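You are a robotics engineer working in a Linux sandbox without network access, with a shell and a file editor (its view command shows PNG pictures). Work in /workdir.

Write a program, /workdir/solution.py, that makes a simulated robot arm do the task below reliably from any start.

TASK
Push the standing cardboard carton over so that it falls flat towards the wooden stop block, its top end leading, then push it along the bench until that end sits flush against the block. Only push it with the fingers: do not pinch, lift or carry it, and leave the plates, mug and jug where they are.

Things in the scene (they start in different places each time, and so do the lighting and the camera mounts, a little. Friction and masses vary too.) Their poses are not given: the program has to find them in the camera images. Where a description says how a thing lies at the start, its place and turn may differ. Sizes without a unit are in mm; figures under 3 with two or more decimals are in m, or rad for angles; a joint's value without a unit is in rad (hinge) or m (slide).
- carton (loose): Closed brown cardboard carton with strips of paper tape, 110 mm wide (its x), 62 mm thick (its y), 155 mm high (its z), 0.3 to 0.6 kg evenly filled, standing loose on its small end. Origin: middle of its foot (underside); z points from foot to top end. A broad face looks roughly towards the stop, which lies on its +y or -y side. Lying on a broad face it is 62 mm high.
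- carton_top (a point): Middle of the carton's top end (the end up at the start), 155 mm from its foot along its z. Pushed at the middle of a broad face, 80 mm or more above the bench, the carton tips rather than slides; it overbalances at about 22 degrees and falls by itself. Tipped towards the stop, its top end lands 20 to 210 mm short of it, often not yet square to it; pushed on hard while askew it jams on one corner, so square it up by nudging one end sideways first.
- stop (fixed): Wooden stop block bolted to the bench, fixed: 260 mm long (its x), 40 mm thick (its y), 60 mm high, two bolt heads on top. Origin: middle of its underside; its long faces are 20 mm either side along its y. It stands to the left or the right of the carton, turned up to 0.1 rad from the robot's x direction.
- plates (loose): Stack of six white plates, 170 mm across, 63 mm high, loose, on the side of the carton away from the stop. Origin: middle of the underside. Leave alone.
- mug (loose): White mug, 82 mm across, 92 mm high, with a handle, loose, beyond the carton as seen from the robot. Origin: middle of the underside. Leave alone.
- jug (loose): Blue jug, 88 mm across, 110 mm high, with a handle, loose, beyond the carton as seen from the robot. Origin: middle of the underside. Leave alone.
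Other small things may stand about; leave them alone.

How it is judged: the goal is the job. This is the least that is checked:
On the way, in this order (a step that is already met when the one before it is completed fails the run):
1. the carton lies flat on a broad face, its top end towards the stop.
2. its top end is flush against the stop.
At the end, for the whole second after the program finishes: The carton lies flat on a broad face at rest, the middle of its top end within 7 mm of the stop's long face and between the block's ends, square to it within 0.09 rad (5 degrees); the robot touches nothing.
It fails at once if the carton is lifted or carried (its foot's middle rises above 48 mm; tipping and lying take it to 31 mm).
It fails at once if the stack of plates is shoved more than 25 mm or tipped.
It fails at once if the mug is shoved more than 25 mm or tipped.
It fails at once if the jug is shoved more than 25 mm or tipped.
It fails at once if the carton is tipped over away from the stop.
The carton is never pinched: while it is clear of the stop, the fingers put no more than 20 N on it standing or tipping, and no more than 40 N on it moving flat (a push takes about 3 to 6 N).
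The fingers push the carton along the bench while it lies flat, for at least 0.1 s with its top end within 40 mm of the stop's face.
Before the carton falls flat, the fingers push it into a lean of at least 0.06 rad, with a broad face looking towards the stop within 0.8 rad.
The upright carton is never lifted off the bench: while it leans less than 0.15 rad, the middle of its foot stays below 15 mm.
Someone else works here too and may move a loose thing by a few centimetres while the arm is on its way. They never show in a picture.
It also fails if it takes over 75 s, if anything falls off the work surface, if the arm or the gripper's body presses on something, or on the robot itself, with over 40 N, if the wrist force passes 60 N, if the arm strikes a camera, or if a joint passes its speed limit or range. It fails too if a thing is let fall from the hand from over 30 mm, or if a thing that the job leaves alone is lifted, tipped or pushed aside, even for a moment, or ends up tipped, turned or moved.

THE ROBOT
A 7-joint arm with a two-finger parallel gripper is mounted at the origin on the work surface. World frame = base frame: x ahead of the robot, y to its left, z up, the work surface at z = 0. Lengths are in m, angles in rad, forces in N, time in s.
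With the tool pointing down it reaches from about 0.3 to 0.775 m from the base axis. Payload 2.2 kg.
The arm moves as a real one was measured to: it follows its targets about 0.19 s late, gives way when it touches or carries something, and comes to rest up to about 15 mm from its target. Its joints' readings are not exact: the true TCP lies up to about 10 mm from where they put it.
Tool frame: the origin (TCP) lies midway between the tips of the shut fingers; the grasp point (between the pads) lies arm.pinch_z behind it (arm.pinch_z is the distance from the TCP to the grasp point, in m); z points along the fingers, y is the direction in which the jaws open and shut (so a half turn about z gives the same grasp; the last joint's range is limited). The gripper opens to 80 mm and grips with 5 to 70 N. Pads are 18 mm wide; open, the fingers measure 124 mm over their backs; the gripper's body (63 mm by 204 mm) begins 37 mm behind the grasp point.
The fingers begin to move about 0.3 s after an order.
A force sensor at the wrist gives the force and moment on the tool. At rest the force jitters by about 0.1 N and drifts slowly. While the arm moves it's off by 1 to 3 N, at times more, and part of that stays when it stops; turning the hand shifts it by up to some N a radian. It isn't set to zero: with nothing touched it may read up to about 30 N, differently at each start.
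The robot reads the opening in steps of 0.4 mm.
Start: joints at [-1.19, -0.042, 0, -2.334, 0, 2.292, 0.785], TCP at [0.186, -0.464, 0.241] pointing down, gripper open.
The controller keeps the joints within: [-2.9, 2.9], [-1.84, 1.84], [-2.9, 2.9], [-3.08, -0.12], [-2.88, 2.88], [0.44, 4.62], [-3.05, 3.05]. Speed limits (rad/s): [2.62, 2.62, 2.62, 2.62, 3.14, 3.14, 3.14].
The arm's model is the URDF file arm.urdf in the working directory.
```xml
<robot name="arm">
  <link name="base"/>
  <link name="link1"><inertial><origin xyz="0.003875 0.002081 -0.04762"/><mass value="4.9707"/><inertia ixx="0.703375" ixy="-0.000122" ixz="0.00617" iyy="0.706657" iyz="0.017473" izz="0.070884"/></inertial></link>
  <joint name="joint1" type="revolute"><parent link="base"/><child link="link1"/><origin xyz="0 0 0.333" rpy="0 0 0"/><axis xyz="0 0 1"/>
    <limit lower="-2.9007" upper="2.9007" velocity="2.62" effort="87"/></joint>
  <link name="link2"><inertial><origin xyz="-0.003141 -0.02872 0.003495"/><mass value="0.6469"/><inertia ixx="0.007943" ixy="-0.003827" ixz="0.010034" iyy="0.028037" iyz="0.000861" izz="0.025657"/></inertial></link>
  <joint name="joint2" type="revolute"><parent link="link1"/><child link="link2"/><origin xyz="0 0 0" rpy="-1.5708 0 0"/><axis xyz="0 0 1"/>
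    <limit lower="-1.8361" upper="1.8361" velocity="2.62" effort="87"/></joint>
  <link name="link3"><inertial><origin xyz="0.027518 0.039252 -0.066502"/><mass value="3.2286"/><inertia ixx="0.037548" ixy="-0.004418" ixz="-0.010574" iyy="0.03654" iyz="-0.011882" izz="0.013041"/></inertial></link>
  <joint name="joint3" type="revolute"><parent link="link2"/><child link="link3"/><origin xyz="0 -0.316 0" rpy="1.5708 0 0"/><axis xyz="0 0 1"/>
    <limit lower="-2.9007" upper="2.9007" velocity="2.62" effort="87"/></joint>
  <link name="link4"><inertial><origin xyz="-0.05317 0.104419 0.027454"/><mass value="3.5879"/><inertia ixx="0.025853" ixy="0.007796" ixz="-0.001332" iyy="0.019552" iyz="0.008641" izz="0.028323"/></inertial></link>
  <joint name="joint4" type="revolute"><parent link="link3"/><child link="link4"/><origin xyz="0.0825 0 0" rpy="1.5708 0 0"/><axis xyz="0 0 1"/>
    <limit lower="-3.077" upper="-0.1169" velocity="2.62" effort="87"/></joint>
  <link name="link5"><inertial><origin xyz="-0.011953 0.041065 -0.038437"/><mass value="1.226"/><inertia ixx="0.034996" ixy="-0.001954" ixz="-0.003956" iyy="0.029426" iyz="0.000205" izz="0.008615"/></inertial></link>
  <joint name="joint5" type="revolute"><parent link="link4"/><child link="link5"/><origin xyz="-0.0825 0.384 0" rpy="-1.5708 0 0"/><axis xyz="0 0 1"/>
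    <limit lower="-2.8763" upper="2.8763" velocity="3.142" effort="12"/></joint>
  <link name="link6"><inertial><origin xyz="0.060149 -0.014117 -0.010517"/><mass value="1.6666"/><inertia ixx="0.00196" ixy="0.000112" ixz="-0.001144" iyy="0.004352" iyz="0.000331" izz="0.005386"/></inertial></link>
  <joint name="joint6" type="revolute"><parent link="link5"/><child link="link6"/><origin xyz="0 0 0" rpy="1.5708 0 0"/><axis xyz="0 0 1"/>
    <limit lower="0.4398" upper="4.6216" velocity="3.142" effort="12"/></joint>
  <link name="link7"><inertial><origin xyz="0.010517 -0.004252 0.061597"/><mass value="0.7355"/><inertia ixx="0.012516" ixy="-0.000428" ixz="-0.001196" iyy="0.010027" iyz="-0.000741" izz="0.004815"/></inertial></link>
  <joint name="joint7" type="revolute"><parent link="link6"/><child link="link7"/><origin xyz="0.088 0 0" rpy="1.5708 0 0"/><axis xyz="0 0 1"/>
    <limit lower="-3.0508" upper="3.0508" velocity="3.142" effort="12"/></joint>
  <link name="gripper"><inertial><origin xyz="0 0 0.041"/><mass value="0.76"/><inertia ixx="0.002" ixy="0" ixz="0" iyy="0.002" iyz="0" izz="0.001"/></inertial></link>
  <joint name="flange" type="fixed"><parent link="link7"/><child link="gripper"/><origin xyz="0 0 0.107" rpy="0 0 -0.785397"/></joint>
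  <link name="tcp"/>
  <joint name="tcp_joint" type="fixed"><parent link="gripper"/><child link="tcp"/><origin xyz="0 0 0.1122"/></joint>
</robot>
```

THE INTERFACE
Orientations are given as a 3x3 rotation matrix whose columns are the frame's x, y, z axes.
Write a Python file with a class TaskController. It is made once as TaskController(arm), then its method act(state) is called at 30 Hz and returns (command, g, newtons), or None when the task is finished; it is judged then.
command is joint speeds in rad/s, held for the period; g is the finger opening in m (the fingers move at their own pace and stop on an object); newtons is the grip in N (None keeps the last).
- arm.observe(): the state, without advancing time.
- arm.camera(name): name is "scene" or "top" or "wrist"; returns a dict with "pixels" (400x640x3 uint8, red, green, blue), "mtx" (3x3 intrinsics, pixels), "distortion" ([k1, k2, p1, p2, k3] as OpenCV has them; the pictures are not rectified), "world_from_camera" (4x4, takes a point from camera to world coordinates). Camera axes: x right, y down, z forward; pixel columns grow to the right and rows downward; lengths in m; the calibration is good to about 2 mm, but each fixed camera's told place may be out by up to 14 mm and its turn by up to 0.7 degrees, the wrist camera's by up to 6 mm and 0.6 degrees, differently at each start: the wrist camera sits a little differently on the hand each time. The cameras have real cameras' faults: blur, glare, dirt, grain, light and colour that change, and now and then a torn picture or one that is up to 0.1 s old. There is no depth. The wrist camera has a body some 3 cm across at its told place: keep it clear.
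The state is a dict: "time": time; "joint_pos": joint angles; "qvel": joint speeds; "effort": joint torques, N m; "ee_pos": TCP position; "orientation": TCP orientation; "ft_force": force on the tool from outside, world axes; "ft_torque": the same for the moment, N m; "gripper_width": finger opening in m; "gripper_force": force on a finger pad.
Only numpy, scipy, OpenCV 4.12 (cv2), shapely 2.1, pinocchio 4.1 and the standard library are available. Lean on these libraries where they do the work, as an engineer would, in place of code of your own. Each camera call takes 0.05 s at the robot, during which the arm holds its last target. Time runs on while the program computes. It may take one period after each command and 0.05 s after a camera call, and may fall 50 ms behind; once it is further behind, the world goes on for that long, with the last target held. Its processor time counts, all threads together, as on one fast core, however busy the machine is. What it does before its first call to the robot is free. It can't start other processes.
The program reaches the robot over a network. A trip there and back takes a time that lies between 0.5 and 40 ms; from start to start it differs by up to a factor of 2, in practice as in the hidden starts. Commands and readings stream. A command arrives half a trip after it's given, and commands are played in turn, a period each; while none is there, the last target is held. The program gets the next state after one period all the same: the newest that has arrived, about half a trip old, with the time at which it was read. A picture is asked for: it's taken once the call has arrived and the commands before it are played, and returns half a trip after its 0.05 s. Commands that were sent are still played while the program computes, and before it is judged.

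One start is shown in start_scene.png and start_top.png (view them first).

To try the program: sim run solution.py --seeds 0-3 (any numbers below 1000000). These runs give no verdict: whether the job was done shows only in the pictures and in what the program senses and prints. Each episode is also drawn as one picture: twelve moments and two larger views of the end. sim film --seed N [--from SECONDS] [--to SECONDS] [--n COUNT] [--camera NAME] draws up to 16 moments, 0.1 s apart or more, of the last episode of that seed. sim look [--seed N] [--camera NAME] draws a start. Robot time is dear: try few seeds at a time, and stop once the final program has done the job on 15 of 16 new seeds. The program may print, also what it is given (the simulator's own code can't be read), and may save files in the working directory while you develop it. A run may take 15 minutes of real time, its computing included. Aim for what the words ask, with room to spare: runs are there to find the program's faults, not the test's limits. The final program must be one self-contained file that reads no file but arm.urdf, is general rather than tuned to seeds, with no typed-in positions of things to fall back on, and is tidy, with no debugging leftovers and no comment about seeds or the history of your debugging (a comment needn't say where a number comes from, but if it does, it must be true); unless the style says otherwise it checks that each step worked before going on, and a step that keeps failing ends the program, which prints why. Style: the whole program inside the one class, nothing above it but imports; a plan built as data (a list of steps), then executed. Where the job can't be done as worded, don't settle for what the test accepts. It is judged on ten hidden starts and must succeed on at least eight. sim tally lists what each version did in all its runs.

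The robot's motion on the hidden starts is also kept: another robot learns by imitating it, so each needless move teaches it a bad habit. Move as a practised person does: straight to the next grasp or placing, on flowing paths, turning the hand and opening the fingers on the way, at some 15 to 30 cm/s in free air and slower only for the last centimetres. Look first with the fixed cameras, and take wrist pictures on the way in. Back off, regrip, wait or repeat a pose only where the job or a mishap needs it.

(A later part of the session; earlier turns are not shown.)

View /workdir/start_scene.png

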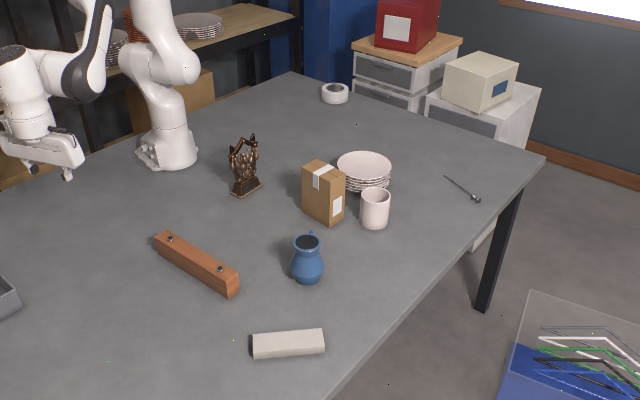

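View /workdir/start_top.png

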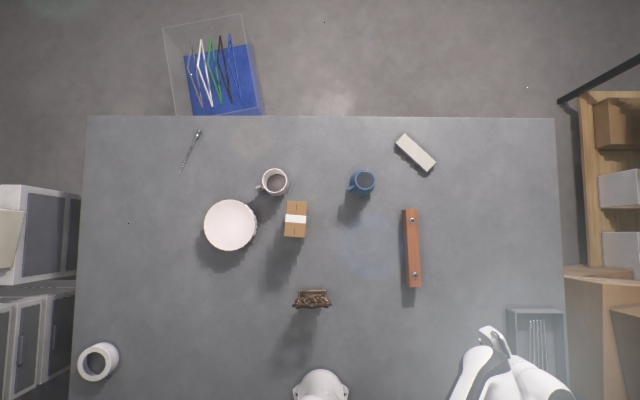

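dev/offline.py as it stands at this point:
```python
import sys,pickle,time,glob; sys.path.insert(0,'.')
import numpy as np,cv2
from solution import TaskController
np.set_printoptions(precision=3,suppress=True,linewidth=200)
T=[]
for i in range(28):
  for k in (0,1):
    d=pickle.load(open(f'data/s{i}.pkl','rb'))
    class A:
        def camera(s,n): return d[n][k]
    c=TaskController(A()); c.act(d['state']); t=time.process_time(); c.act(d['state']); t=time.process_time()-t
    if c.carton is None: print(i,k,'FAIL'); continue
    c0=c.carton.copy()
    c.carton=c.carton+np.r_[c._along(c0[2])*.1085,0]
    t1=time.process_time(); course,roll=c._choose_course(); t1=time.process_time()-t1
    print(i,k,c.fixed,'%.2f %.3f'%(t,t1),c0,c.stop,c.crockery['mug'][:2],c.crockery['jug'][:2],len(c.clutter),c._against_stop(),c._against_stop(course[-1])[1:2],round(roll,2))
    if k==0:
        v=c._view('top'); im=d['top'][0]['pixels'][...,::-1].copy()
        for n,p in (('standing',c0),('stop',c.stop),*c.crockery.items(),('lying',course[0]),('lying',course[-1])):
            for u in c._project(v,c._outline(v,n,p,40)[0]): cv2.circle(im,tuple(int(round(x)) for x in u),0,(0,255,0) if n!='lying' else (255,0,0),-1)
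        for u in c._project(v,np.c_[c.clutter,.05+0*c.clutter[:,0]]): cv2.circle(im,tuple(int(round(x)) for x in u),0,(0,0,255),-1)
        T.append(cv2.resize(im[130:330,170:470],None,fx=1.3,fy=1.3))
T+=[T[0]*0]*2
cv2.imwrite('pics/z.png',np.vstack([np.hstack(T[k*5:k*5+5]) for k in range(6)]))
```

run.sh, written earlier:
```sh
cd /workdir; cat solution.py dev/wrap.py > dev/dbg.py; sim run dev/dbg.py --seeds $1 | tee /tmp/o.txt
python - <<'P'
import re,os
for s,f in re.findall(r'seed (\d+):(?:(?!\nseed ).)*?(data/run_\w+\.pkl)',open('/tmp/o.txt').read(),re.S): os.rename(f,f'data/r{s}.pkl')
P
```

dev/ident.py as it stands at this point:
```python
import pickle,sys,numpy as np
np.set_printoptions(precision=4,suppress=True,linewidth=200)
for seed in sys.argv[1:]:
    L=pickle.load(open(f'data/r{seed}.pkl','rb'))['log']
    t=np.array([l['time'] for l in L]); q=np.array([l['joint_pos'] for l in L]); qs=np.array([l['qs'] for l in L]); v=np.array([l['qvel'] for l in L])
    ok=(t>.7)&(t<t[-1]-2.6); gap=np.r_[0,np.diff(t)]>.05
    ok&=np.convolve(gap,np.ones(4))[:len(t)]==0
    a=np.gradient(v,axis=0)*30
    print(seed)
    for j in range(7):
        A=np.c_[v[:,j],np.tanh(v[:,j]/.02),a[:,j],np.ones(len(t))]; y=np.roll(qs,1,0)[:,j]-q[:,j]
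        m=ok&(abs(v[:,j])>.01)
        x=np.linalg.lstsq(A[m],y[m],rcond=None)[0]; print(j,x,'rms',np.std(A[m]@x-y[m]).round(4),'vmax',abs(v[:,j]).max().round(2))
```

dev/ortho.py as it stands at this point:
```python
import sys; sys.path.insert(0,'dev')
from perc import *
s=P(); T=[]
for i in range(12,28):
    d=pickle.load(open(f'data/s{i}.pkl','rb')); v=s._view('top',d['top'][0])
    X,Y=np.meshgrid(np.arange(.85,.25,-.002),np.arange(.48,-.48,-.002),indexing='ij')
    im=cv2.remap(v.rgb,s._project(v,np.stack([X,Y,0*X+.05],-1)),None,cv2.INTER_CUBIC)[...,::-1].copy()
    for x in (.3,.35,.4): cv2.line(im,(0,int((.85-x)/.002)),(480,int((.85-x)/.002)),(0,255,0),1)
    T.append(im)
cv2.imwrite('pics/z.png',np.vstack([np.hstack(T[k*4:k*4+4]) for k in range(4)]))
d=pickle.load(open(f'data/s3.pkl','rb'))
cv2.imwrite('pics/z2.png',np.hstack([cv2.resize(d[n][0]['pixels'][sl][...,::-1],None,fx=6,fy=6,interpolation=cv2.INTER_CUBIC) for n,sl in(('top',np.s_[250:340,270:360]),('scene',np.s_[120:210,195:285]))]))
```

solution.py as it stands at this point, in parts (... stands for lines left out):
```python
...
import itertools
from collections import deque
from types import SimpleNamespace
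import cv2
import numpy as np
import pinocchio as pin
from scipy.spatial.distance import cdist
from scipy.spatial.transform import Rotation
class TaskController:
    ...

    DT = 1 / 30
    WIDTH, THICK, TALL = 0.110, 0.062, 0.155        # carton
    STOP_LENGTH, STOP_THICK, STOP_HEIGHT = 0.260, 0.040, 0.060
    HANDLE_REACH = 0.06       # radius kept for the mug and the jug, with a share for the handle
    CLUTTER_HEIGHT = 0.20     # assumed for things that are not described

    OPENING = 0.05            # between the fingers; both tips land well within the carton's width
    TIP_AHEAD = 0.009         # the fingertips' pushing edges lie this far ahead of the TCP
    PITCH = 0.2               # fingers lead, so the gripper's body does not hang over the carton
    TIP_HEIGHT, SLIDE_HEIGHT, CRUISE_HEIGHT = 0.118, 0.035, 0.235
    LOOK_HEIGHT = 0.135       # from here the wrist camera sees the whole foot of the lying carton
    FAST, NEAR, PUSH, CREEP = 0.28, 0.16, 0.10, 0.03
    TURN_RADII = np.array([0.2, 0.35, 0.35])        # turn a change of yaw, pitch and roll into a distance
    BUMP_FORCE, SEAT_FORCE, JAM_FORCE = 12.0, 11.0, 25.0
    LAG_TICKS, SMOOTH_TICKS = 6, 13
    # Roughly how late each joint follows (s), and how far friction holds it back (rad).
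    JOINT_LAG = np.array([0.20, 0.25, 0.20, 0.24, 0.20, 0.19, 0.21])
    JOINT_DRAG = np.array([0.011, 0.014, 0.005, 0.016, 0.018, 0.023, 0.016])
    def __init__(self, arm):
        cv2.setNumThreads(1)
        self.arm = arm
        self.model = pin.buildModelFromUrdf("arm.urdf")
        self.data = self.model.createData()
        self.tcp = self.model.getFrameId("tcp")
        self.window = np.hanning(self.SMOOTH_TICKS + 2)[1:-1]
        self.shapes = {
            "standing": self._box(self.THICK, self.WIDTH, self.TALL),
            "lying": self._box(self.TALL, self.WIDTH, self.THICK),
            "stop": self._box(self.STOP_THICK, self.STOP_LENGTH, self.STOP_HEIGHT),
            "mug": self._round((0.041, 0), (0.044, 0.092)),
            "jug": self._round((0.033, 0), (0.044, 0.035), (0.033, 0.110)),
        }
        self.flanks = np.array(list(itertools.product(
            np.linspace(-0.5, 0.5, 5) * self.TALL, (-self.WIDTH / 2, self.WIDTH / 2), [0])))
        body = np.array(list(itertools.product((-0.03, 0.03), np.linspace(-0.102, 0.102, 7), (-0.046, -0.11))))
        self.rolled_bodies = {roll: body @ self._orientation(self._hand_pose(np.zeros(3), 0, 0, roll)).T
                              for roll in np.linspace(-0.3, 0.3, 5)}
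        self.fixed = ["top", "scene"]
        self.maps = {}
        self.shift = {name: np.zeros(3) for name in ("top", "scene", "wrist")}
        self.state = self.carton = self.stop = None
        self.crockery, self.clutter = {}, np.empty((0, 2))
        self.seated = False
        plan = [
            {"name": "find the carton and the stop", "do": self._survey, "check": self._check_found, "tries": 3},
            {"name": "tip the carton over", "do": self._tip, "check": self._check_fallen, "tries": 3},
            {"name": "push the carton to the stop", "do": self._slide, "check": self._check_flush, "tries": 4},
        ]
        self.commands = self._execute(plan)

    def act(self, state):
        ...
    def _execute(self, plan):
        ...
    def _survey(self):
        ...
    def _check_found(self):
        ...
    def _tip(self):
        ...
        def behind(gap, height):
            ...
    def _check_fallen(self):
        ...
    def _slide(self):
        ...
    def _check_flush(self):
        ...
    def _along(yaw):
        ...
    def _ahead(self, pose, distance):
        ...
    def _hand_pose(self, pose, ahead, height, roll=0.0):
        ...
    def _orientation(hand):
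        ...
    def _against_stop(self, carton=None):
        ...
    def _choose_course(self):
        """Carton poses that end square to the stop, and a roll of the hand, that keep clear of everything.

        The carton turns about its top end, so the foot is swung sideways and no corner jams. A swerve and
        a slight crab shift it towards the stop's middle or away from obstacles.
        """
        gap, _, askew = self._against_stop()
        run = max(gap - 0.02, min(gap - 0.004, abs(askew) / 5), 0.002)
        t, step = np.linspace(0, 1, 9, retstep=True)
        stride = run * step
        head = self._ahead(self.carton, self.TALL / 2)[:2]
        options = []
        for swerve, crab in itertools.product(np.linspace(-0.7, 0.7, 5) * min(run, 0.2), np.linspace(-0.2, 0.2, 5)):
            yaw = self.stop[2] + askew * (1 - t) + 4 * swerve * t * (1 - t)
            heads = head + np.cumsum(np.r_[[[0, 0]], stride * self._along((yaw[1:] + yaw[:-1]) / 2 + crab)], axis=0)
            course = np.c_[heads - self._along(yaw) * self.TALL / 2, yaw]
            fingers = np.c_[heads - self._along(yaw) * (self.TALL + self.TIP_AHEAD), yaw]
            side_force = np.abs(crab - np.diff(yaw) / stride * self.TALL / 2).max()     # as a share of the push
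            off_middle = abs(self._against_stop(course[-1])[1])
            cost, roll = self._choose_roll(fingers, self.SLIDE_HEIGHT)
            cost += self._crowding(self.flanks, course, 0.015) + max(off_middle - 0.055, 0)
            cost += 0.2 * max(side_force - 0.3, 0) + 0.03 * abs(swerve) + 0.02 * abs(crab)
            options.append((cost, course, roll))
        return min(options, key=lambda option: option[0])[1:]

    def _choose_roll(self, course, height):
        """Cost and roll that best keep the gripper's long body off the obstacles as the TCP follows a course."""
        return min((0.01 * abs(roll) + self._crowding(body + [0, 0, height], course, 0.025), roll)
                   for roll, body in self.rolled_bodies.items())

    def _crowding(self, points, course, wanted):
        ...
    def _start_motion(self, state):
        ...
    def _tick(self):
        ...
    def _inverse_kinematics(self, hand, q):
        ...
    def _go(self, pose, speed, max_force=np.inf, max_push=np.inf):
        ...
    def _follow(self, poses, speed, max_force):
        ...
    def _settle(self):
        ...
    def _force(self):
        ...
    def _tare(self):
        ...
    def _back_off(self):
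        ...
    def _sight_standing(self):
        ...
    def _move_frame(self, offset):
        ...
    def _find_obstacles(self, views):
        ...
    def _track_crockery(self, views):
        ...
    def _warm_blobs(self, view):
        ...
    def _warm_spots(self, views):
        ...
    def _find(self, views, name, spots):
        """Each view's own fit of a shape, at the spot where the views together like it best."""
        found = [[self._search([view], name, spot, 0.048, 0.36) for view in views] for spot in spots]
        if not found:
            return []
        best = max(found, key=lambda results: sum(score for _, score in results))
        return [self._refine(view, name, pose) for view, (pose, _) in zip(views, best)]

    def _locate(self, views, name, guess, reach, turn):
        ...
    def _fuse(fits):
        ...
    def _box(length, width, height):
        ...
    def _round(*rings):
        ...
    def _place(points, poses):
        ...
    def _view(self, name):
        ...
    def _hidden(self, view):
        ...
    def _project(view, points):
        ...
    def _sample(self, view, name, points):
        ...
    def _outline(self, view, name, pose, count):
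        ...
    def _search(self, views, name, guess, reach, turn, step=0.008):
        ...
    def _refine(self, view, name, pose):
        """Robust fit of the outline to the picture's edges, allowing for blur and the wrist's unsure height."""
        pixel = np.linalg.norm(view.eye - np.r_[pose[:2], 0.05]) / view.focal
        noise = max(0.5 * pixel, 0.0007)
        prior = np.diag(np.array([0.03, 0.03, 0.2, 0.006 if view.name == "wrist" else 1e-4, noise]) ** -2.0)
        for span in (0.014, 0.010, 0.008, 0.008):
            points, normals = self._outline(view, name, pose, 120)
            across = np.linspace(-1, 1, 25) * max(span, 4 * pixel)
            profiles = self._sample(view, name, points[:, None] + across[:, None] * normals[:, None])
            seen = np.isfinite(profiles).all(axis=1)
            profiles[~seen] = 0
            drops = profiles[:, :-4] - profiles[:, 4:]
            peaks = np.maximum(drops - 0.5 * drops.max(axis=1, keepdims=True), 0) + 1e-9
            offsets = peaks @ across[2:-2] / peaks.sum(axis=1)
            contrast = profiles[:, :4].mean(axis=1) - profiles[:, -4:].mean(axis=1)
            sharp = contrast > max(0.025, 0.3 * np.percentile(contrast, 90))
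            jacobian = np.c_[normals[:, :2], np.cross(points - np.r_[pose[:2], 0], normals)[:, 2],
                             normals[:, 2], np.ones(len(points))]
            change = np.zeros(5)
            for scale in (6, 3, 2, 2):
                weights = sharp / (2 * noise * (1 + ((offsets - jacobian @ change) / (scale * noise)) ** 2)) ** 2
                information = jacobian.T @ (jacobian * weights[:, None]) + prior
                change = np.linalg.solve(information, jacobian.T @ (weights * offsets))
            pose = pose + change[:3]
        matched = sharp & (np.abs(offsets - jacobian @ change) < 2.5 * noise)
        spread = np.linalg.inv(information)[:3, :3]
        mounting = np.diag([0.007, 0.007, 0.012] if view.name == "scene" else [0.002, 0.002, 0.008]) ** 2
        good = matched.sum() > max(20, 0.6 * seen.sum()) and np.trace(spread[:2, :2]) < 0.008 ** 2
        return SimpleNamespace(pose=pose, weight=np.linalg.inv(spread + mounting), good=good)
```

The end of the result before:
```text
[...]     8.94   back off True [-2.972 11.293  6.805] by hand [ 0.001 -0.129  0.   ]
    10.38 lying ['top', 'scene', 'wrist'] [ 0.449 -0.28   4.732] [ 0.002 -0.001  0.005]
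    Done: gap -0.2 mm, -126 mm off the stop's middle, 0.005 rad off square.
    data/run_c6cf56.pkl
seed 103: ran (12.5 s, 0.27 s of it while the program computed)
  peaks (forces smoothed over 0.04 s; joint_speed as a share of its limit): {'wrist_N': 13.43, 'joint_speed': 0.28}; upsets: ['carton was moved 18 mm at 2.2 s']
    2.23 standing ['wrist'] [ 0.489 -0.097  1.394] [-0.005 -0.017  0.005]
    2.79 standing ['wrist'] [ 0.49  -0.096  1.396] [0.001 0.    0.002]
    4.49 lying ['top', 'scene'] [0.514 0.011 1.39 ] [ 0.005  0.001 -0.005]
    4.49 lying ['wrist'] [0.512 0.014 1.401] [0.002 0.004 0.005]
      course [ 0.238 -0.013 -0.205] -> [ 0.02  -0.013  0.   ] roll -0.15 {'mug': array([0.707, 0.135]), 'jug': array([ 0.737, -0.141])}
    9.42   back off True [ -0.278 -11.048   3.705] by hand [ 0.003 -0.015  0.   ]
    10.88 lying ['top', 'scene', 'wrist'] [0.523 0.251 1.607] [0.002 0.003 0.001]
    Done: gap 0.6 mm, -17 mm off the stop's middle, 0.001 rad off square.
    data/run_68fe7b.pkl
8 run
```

```bash
cd /workdir; cat > dev/audit.py <<'E'
import pickle,sys,numpy as np,cv2
sys.path.insert(0,'.')
import solution
from solution import TaskController as C
from scipy.spatial.transform import Rotation as R
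np.set_printoptions(precision=1,suppress=True,linewidth=200,floatmode='fixed')
src=open('solution.py').read().replace("good=good)","good=good,dz=change[3])"); ns={}; exec(src,ns); C=ns['TaskController']
T=[]
for seed in sys.argv[1:]:
    d=pickle.load(open(f'data/r{seed}.pkl','rb')); L=d['log']
    def view(shot):
        class A:
            def camera(s,n): return shot[2]
        c=C(A()); c.state=shot[3]; c.shift=d['shift']; return c,c._view(shot[1])
    dz=[]
    for k,name,views,guess,res,shift,stop in d['fits']:
        if 'wrist' in views and res is not None:
            c,v=view([s for s in d['shots'][:k] if s[1]=='wrist'][-1]); dz.append(c._refine(v,name,res).dz*1000)
    low=[k for k in range(8,len(L)) if L[k-6]['ref'][2]<.037]; tip=[k for k in range(8,low[0]) if L[k]['time']<d['shots'][-6][0] and L[k-6]['ref'][2]<.135]
    ez=lambda ks:np.array([L[k]['ee_pos'][2]-L[k-6]['ref'][2] for k in ks])*1000
    # clearance of a box-shaped body over the measured path
    pts=np.array([(x,y,z) for x in(-.0315,0,.0315) for y in np.linspace(-.102,.102,21) for z in(-.046,-.07,-.11)])
    P=np.concatenate([l['ee_pos']+pts@l['orientation'].T for l in L])
    cl=[np.maximum(np.linalg.norm(P[:,:2]-d['crockery'][n][:2],axis=1)-r,P[:,2]-h).min() for n,r,h in(('mug',.041,.092),('jug',.036,.11))]
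    from scipy.spatial.distance import cdist
    cl.append(np.maximum(cdist(P[:,:2],d['clutter']).min(1,initial=.999),P[:,2]-.2).min())
    print(seed,'wrist dz',np.array(dz),'push ez',np.array([ez(low).min(),ez(low).max()]),'tip ez',np.array([ez(tip).min(),ez(tip).max()]),'clear mug/jug/clutter',np.array(cl)*1000,'roll %.2f'%L[-1]['goal'][5])
    row=[]
    for n in('scene','top'):
        S=[s[2]['pixels'].astype(np.float32).mean(2) for s in d['shots'] if s[1]==n]; sl=np.s_[110:310,190:470] if n=='scene' else np.s_[130:330,170:450]
        a,b=[(x/np.median(x[sl])*110)[sl] for x in(S[0],S[-1])]
        row.append(np.dstack([b,b,a]).clip(0,255).astype(np.uint8))
    im=cv2.resize(np.hstack(row),None,fx=1.7,fy=1.7); cv2.putText(im,seed,(5,25),0,.8,(0,255,255),2); T.append(im)
T+=[T[0]*0]*(len(T)%2)
cv2.imwrite('pics/z2.png',np.vstack([np.hstack(T[i:i+2]) for i in range(0,len(T),2)]))
E
python dev/audit.py 8 21 14 26 100 101 102 103
```

View /workdir/pics/z2.png

```text
8 wrist dz [2.3 5.4 3.0 5.2] push ez [-1.9  5.0] tip ez [-15.2  10.6] clear mug/jug/clutter [61.5 47.7 87.6] roll -0.30
21 wrist dz [-0.1  1.2  2.5  4.1] push ez [-5.1  6.4] tip ez [-4.7  7.7] clear mug/jug/clutter [ 6.6 53.5 82.1] roll -0.30
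14 wrist dz [2.7 3.6 4.9 4.5] push ez [-3.0  0.7] tip ez [-7.9  4.4] clear mug/jug/clutter [174.7  74.8  26.6] roll 0.00
26 wrist dz [5.3 5.7 5.8 6.9] push ez [-4.8  6.9] tip ez [-3.0  3.4] clear mug/jug/clutter [ 73.4 118.4  51.9] roll 0.00
100 wrist dz [0.7 2.6 4.0 4.0] push ez [0.1 5.5] tip ez [-5.5  8.1] clear mug/jug/clutter [ 37.6  85.8 999.0] roll -0.15
101 wrist dz [2.5 6.1 6.7 8.2] push ez [-4.1  6.5] tip ez [-5.5  8.5] clear mug/jug/clutter [26.7 69.4 78.2] roll 0.30
102 wrist dz [-3.1 -2.0 -1.9 -1.0] push ez [-3.6  5.7] tip ez [-14.2   5.9] clear mug/jug/clutter [153.8 134.3 999.0] roll 0.00
103 wrist dz [0.5 1.5 2.0 4.6] push ez [-5.8  6.1] tip ez [-16.4   7.9] clear mug/jug/clutter [ 40.3 114.3  19.1] roll -0.15
```

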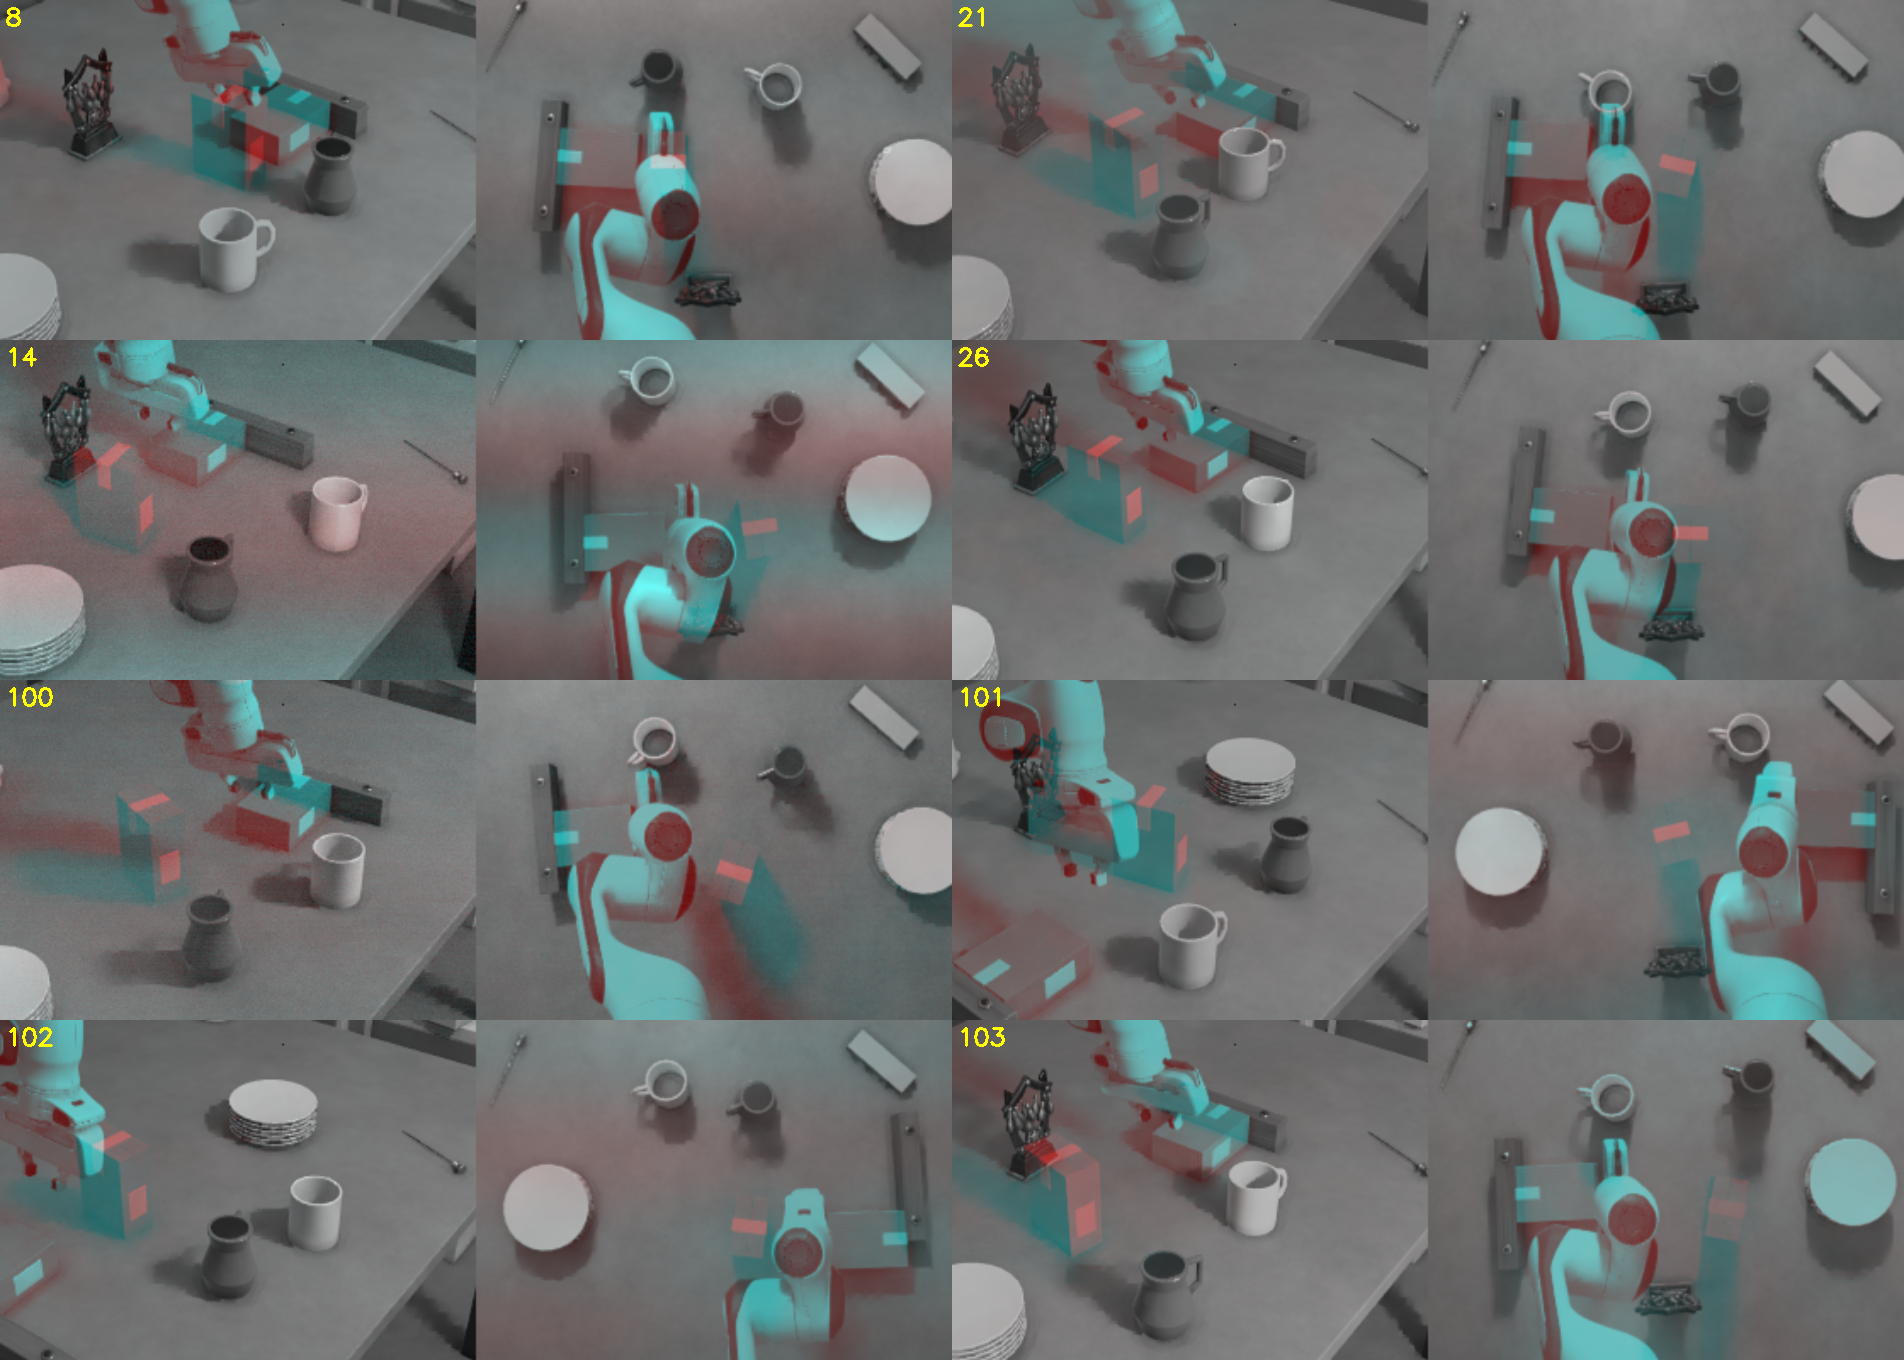

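```bash
cd /workdir; python - <<'E'
s=open('solution.py').read()
def rep(a,b):
    global s
    assert s.count(a)==1,a
    s=s.replace(a,b)
def between(a,b,new):
    global s
    i=s.index(a); j=s.index(b,i); s=s[:i]+new+s[j:]
rep("OPENING = 0.05            #","OPENING = 0.06            #")
rep("0.118, 0.035, 0.235","0.118, 0.037, 0.235")
rep("for roll in np.linspace(-0.3, 0.3, 5)}","for roll in np.linspace(-0.42, 0.42, 7)}")
rep("spot, 0.048, 0.36)","spot, 0.048, 0.48)")
between("        for swerve, crab in","    def _choose_roll",'''        for swerve, crab in itertools.product(np.linspace(-0.8, 0.8, 5) * min(run, 0.2), np.linspace(-0.36, 0.36, 9)):
            yaw = self.stop[2] + askew * (1 - t) + 4 * swerve * t * (1 - t)
            travel = (yaw[1:] + yaw[:-1]) / 2 + crab
            strides = stride / np.cos(travel - self.stop[2])
            heads = head + np.cumsum(np.r_[[[0, 0]], strides[:, None] * self._along(travel)], axis=0)
            course = np.c_[heads - self._along(yaw) * self.TALL / 2, yaw]
            fingers = np.c_[heads - self._along(yaw) * (self.TALL + self.TIP_AHEAD), yaw]
            off_middle = abs(self._against_stop(course[-1])[1])
            cost, roll = self._choose_roll(fingers, self.SLIDE_HEIGHT)
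            cost += self._crowding(self.flanks, course, 0.015) + self._unsteadiness(np.diff(yaw) / strides, crab)
            cost += max(off_middle - 0.06, 0) + 2 * max(off_middle - 0.09, 0) + 0.2 * swerve ** 2 + 0.1 * crab ** 2
            options.append((cost, course, roll))
        return min(options, key=lambda option: option[0])[1:]

    def _unsteadiness(self, curvatures, crab):
        """Cost of steering that the fingertips cannot hold: the push must pass between them and must not slip."""
        off_centre = np.abs(curvatures * self.WIDTH ** 2 / 4 + np.tan(crab) * self.TALL / 2)
        sideways = np.abs(np.tan(crab) - curvatures * self.TALL / 2)
        return np.mean(20 * np.maximum(off_centre - 0.033, 0) + np.maximum(sideways - 0.6, 0))

''')
rep("        stride = run * step\n","")
rep("strides = stride / np.cos","strides = run * step / np.cos")
open('solution.py','w').write(s)
E
OMP_NUM_THREADS=1 python dev/offline.py | awk '$2==0' | sed 's/\[.top., .scene.\]//' | awk '{print $1,$3,$4,$(NF-6),$(NF-5),$(NF-4),$(NF-3),$(NF-2),$(NF-1),$NF}'; bash dev/run.sh 102,21,25,10,23,27 | grep -v -e drawn -e printed -e standing
```

```text
0 0.59 0.068 30 [ 0.095 0.01 -0.197] [0.002] -0.0
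1 0.39 0.076 30 [ 0.194 -0.067 -0.035] [-0.054] -0.0
2 0.63 0.092 31 [ 0.187 -0.017 -0.146] [-0.029] -0.0
3 0.48 0.075 [ 0.197 -0.095 -0.03 ] [-0.057] -0.0
4 0.43 0.050 30 [ 0.202 0.006 -0.016] [0.005] -0.0
5 0.65 0.076 30 [ 0.088 -0.043 0.268] [-0.033] -0.0
6 0.52 0.085 31 [ 0.216 -0.022 0.064] [-0.016] -0.0
7 0.43 0.048 30 [0.245 0.01 0.01 ] [0.012] -0.0
8 0.44 0.047 31 [ 0.039 -0.004 0.075] [-0.004] -0.14
9 ['scene'] 0.75 63 [ 0.193 -0.017 0.148] [-0.004] -0.0
10 0.34 0.055 30 [ 0.045 0.01 -0.182] [0.006] -0.0
11 0.30 0.037 0 [ 0.14 -0.013 0.152] [-0.004] -0.0
12 0.37 0.074 30 [ 0.181 -0.01 0.027] [-0.007] 0.14
13 0.44 0.061 0 [ 0.205 -0.013 0.231] [-0.009] 0.28
14 0.50 0.076 28 [0.157 0.048 0.13 ] [0.051] -0.0
15 0.63 0.076 0.124] 29 [0.082 0.002 0.135] [0.006] -0.14
16 0.50 0.061 [ 0.151 0.002 -0.09 ] [-0.004] -0.0
17 0.59 0.076 31 [ 0.2 -0.002 -0.176] [-0.002] -0.14
18 0.53 0.063 0 [ 0.154 0.066 -0.148] [0.056] -0.0
19 0.62 0.082 30 [ 0.207 0.044 -0.058] [0.039] -0.0
20 0.37 0.051 30 [ 0.206 -0.013 -0.203] [0.002] -0.0
21 0.35 0.046 31 [ 0.153 -0.042 -0.182] [-0.017] -0.42
22 0.51 0.062 -0.135] 27 [0.179 0.087 0.071] [0.057] -0.14
23 0.46 0.051 30 [ 0.192 -0.1 0.048] [-0.056] 0.28
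24 0.30 0.048 31 [ 0.152 -0.023 -0.008] [-0.019] 0.42
25 0.29 0.038 0 [ 0.153 -0.107 -0.193] [-0.073] -0.0
26 0.45 0.079 -0.114] 29 [0.132 0.064 0.066] [0.057] -0.0
27 0.50 0.084 0.114] 30 [0.065 0.101 0.059] [0.089] -0.0
seed 102: ran (12.03 s, 0.12 s of it while the program computed)
  peaks (forces smoothed over 0.04 s; joint_speed as a share of its limit): {'wrist_N': 15.99, 'joint_speed': 0.22}; upsets: ['carton was moved 26 mm at 2.2 s']
    5.04 lying ['top', 'scene'] [ 0.43  -0.134  4.537] [-0.014  0.008 -0.035]
    5.04 lying ['wrist'] [ 0.44  -0.146  4.536] [-0.004 -0.005 -0.036]
      course [ 0.135 -0.148 -0.191] -> [ 0.02  -0.121  0.   ] roll -0.0 {'mug': array([0.778, 0.118]), 'jug': array([ 0.736, -0.066])}
    8.99   back off True [-3.23  11.33   7.247] by hand [ 0.001 -0.119 -0.   ]
    10.43 lying ['top', 'scene', 'wrist'] [ 0.459 -0.28   4.731] [ 0.002 -0.001  0.003]
    Done: gap -0.4 mm, -117 mm off the stop's middle, 0.003 rad off square.
    data/run_c6cf56.pkl
seed 21: ran (12.46 s, 0.24 s of it while the program computed)
  peaks (forces smoothed over 0.04 s; joint_speed as a share of its limit): {'wrist_N': 16.42, 'joint_speed': 0.27}
    4.86 lying ['top', 'scene'] [0.597 0.125 1.304] [ 0.001  0.02  -0.023]
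    4.86 lying ['wrist'] [0.598 0.111 1.338] [0.003 0.006 0.011]
      course [ 0.146 -0.042 -0.159] -> [ 0.02  -0.006  0.   ] roll -0.42 {'mug': array([0.714, 0.129]), 'jug': array([ 0.738, -0.095])}
    9.45   back off True [ -2.707 -11.08    9.769] by hand [ 0.004 -0.009 -0.   ]
    10.85 lying ['top', 'scene', 'wrist'] [0.582 0.253 1.512] [-0.005 -0.     0.015]
    Done: gap 4.7 mm, -2 mm off the stop's middle, 0.015 rad off square.
    data/run_a59ae7.pkl
seed 25: ran (12.27 s, 0.49 s of it while the program computed)
  peaks (forces smoothed over 0.04 s; joint_speed as a share of its limit): {'wrist_N': 15.01, 'joint_speed': 0.22}
    5.29 lying ['top', 'scene'] [ 0.455 -0.176  4.54 ] [-0.005  0.001 -0.037]
    5.29 lying ['wrist'] [ 0.457 -0.183  4.55 ] [-0.003 -0.006 -0.027]
      course [ 0.151 -0.112 -0.225] -> [ 0.02  -0.087  0.   ] roll -0.0 {'mug': array([ 0.769, -0.19 ]), 'jug': array([0.769, 0.128])}
    9.27   back off True [-2.572 10.972  6.692] by hand [ 0.003 -0.086  0.   ]
    10.67 lying ['top', 'scene', 'wrist'] [ 0.478 -0.332  4.77 ] [ 0.003 -0.005 -0.005]
    Done: gap -1.7 mm, -84 mm off the stop's middle, -0.005 rad off square.
    data/run_e765ff.pkl
seed 10: ran (11.11 s, 0.49 s of it while the program computed)
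  peaks (forces smoothed over 0.04 s; joint_speed as a share of its limit): {'wrist_N': 11.71, 'joint_speed': 0.2}
    5.51 lying ['top', 'scene'] [ 0.527 -0.161  4.553] [-0.005  0.012 -0.053]
    5.51 lying ['wrist'] [ 0.53  -0.182  4.572] [-0.002 -0.009 -0.035]
      course [ 0.037  0.004 -0.205] -> [0.004 0.001 0.   ] roll -0.0 {'mug': array([ 0.739, -0.114]), 'jug': array([0.739, 0.112])}
    8.12   back off True [-2.291 11.117  3.135] by hand [0.005 0.008 0.   ]
    9.49 lying ['top', 'scene', 'wrist'] [ 0.522 -0.219  4.764] [ 0.003 -0.006 -0.013]
    Done: gap -1.2 mm, 9 mm off the stop's middle, -0.013 rad off square.
    data/run_126786.pkl
seed 23: ran (13.23 s, 0.25 s of it while the program computed)
  peaks (forces smoothed over 0.04 s; joint_speed as a share of its limit): {'wrist_N': 14.32, 'joint_speed': 0.3}; upsets: ['carton was moved 27 mm at 2.4 s']
    5.52 lying ['top', 'scene'] [ 0.518 -0.031  4.644] [-0.014 -0.004 -0.054]
    5.52 lying ['wrist'] [ 0.529 -0.039  4.643] [-0.003 -0.011 -0.056]
      course [ 0.199 -0.089 -0.003] -> [ 0.02  -0.056  0.   ] roll 0.28 {'mug': array([ 0.731, -0.127]), 'jug': array([0.749, 0.099])}
    10.23   back off True [-3.293 11.432  6.459] by hand [ 0.004 -0.056 -0.   ]
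    11.63 lying ['top', 'scene', 'wrist'] [ 0.545 -0.239  4.636] [-0.003 -0.003 -0.01 ]
    Done: gap 0.5 mm, -60 mm off the stop's middle, -0.010 rad off square.
    data/run_1ca77f.pkl
seed 27: ran (11.59 s, 0.29 s of it while the program computed)
  peaks (forces smoothed over 0.04 s; joint_speed as a share of its limit): {'wrist_N': 12.46, 'joint_speed': 0.23}; upsets: ['carton was moved 32 mm at 2.3 s']
    5.42 lying ['top', 'scene'] [ 0.59  -0.131  4.677] [-0.002 -0.004 -0.027]
    5.42 lying ['wrist'] [ 0.589 -0.136  4.665] [-0.003 -0.008 -0.039]
      course [0.074 0.064 0.009] -> [0.02  0.059 0.   ] roll -0.0 {'mug': array([ 0.803, -0.138]), 'jug': array([0.719, 0.11 ])}
    8.59   back off True [-2.835 11.338  2.419] by hand [0.004 0.059 0.   ]
    9.99 lying ['top', 'scene', 'wrist'] [ 0.585 -0.208  4.645] [ 0.003 -0.002 -0.01 ]
    Done: gap 2.1 mm, 62 mm off the stop's middle, -0.010 rad off square.
    data/run_e8bd1a.pkl
6 run
```

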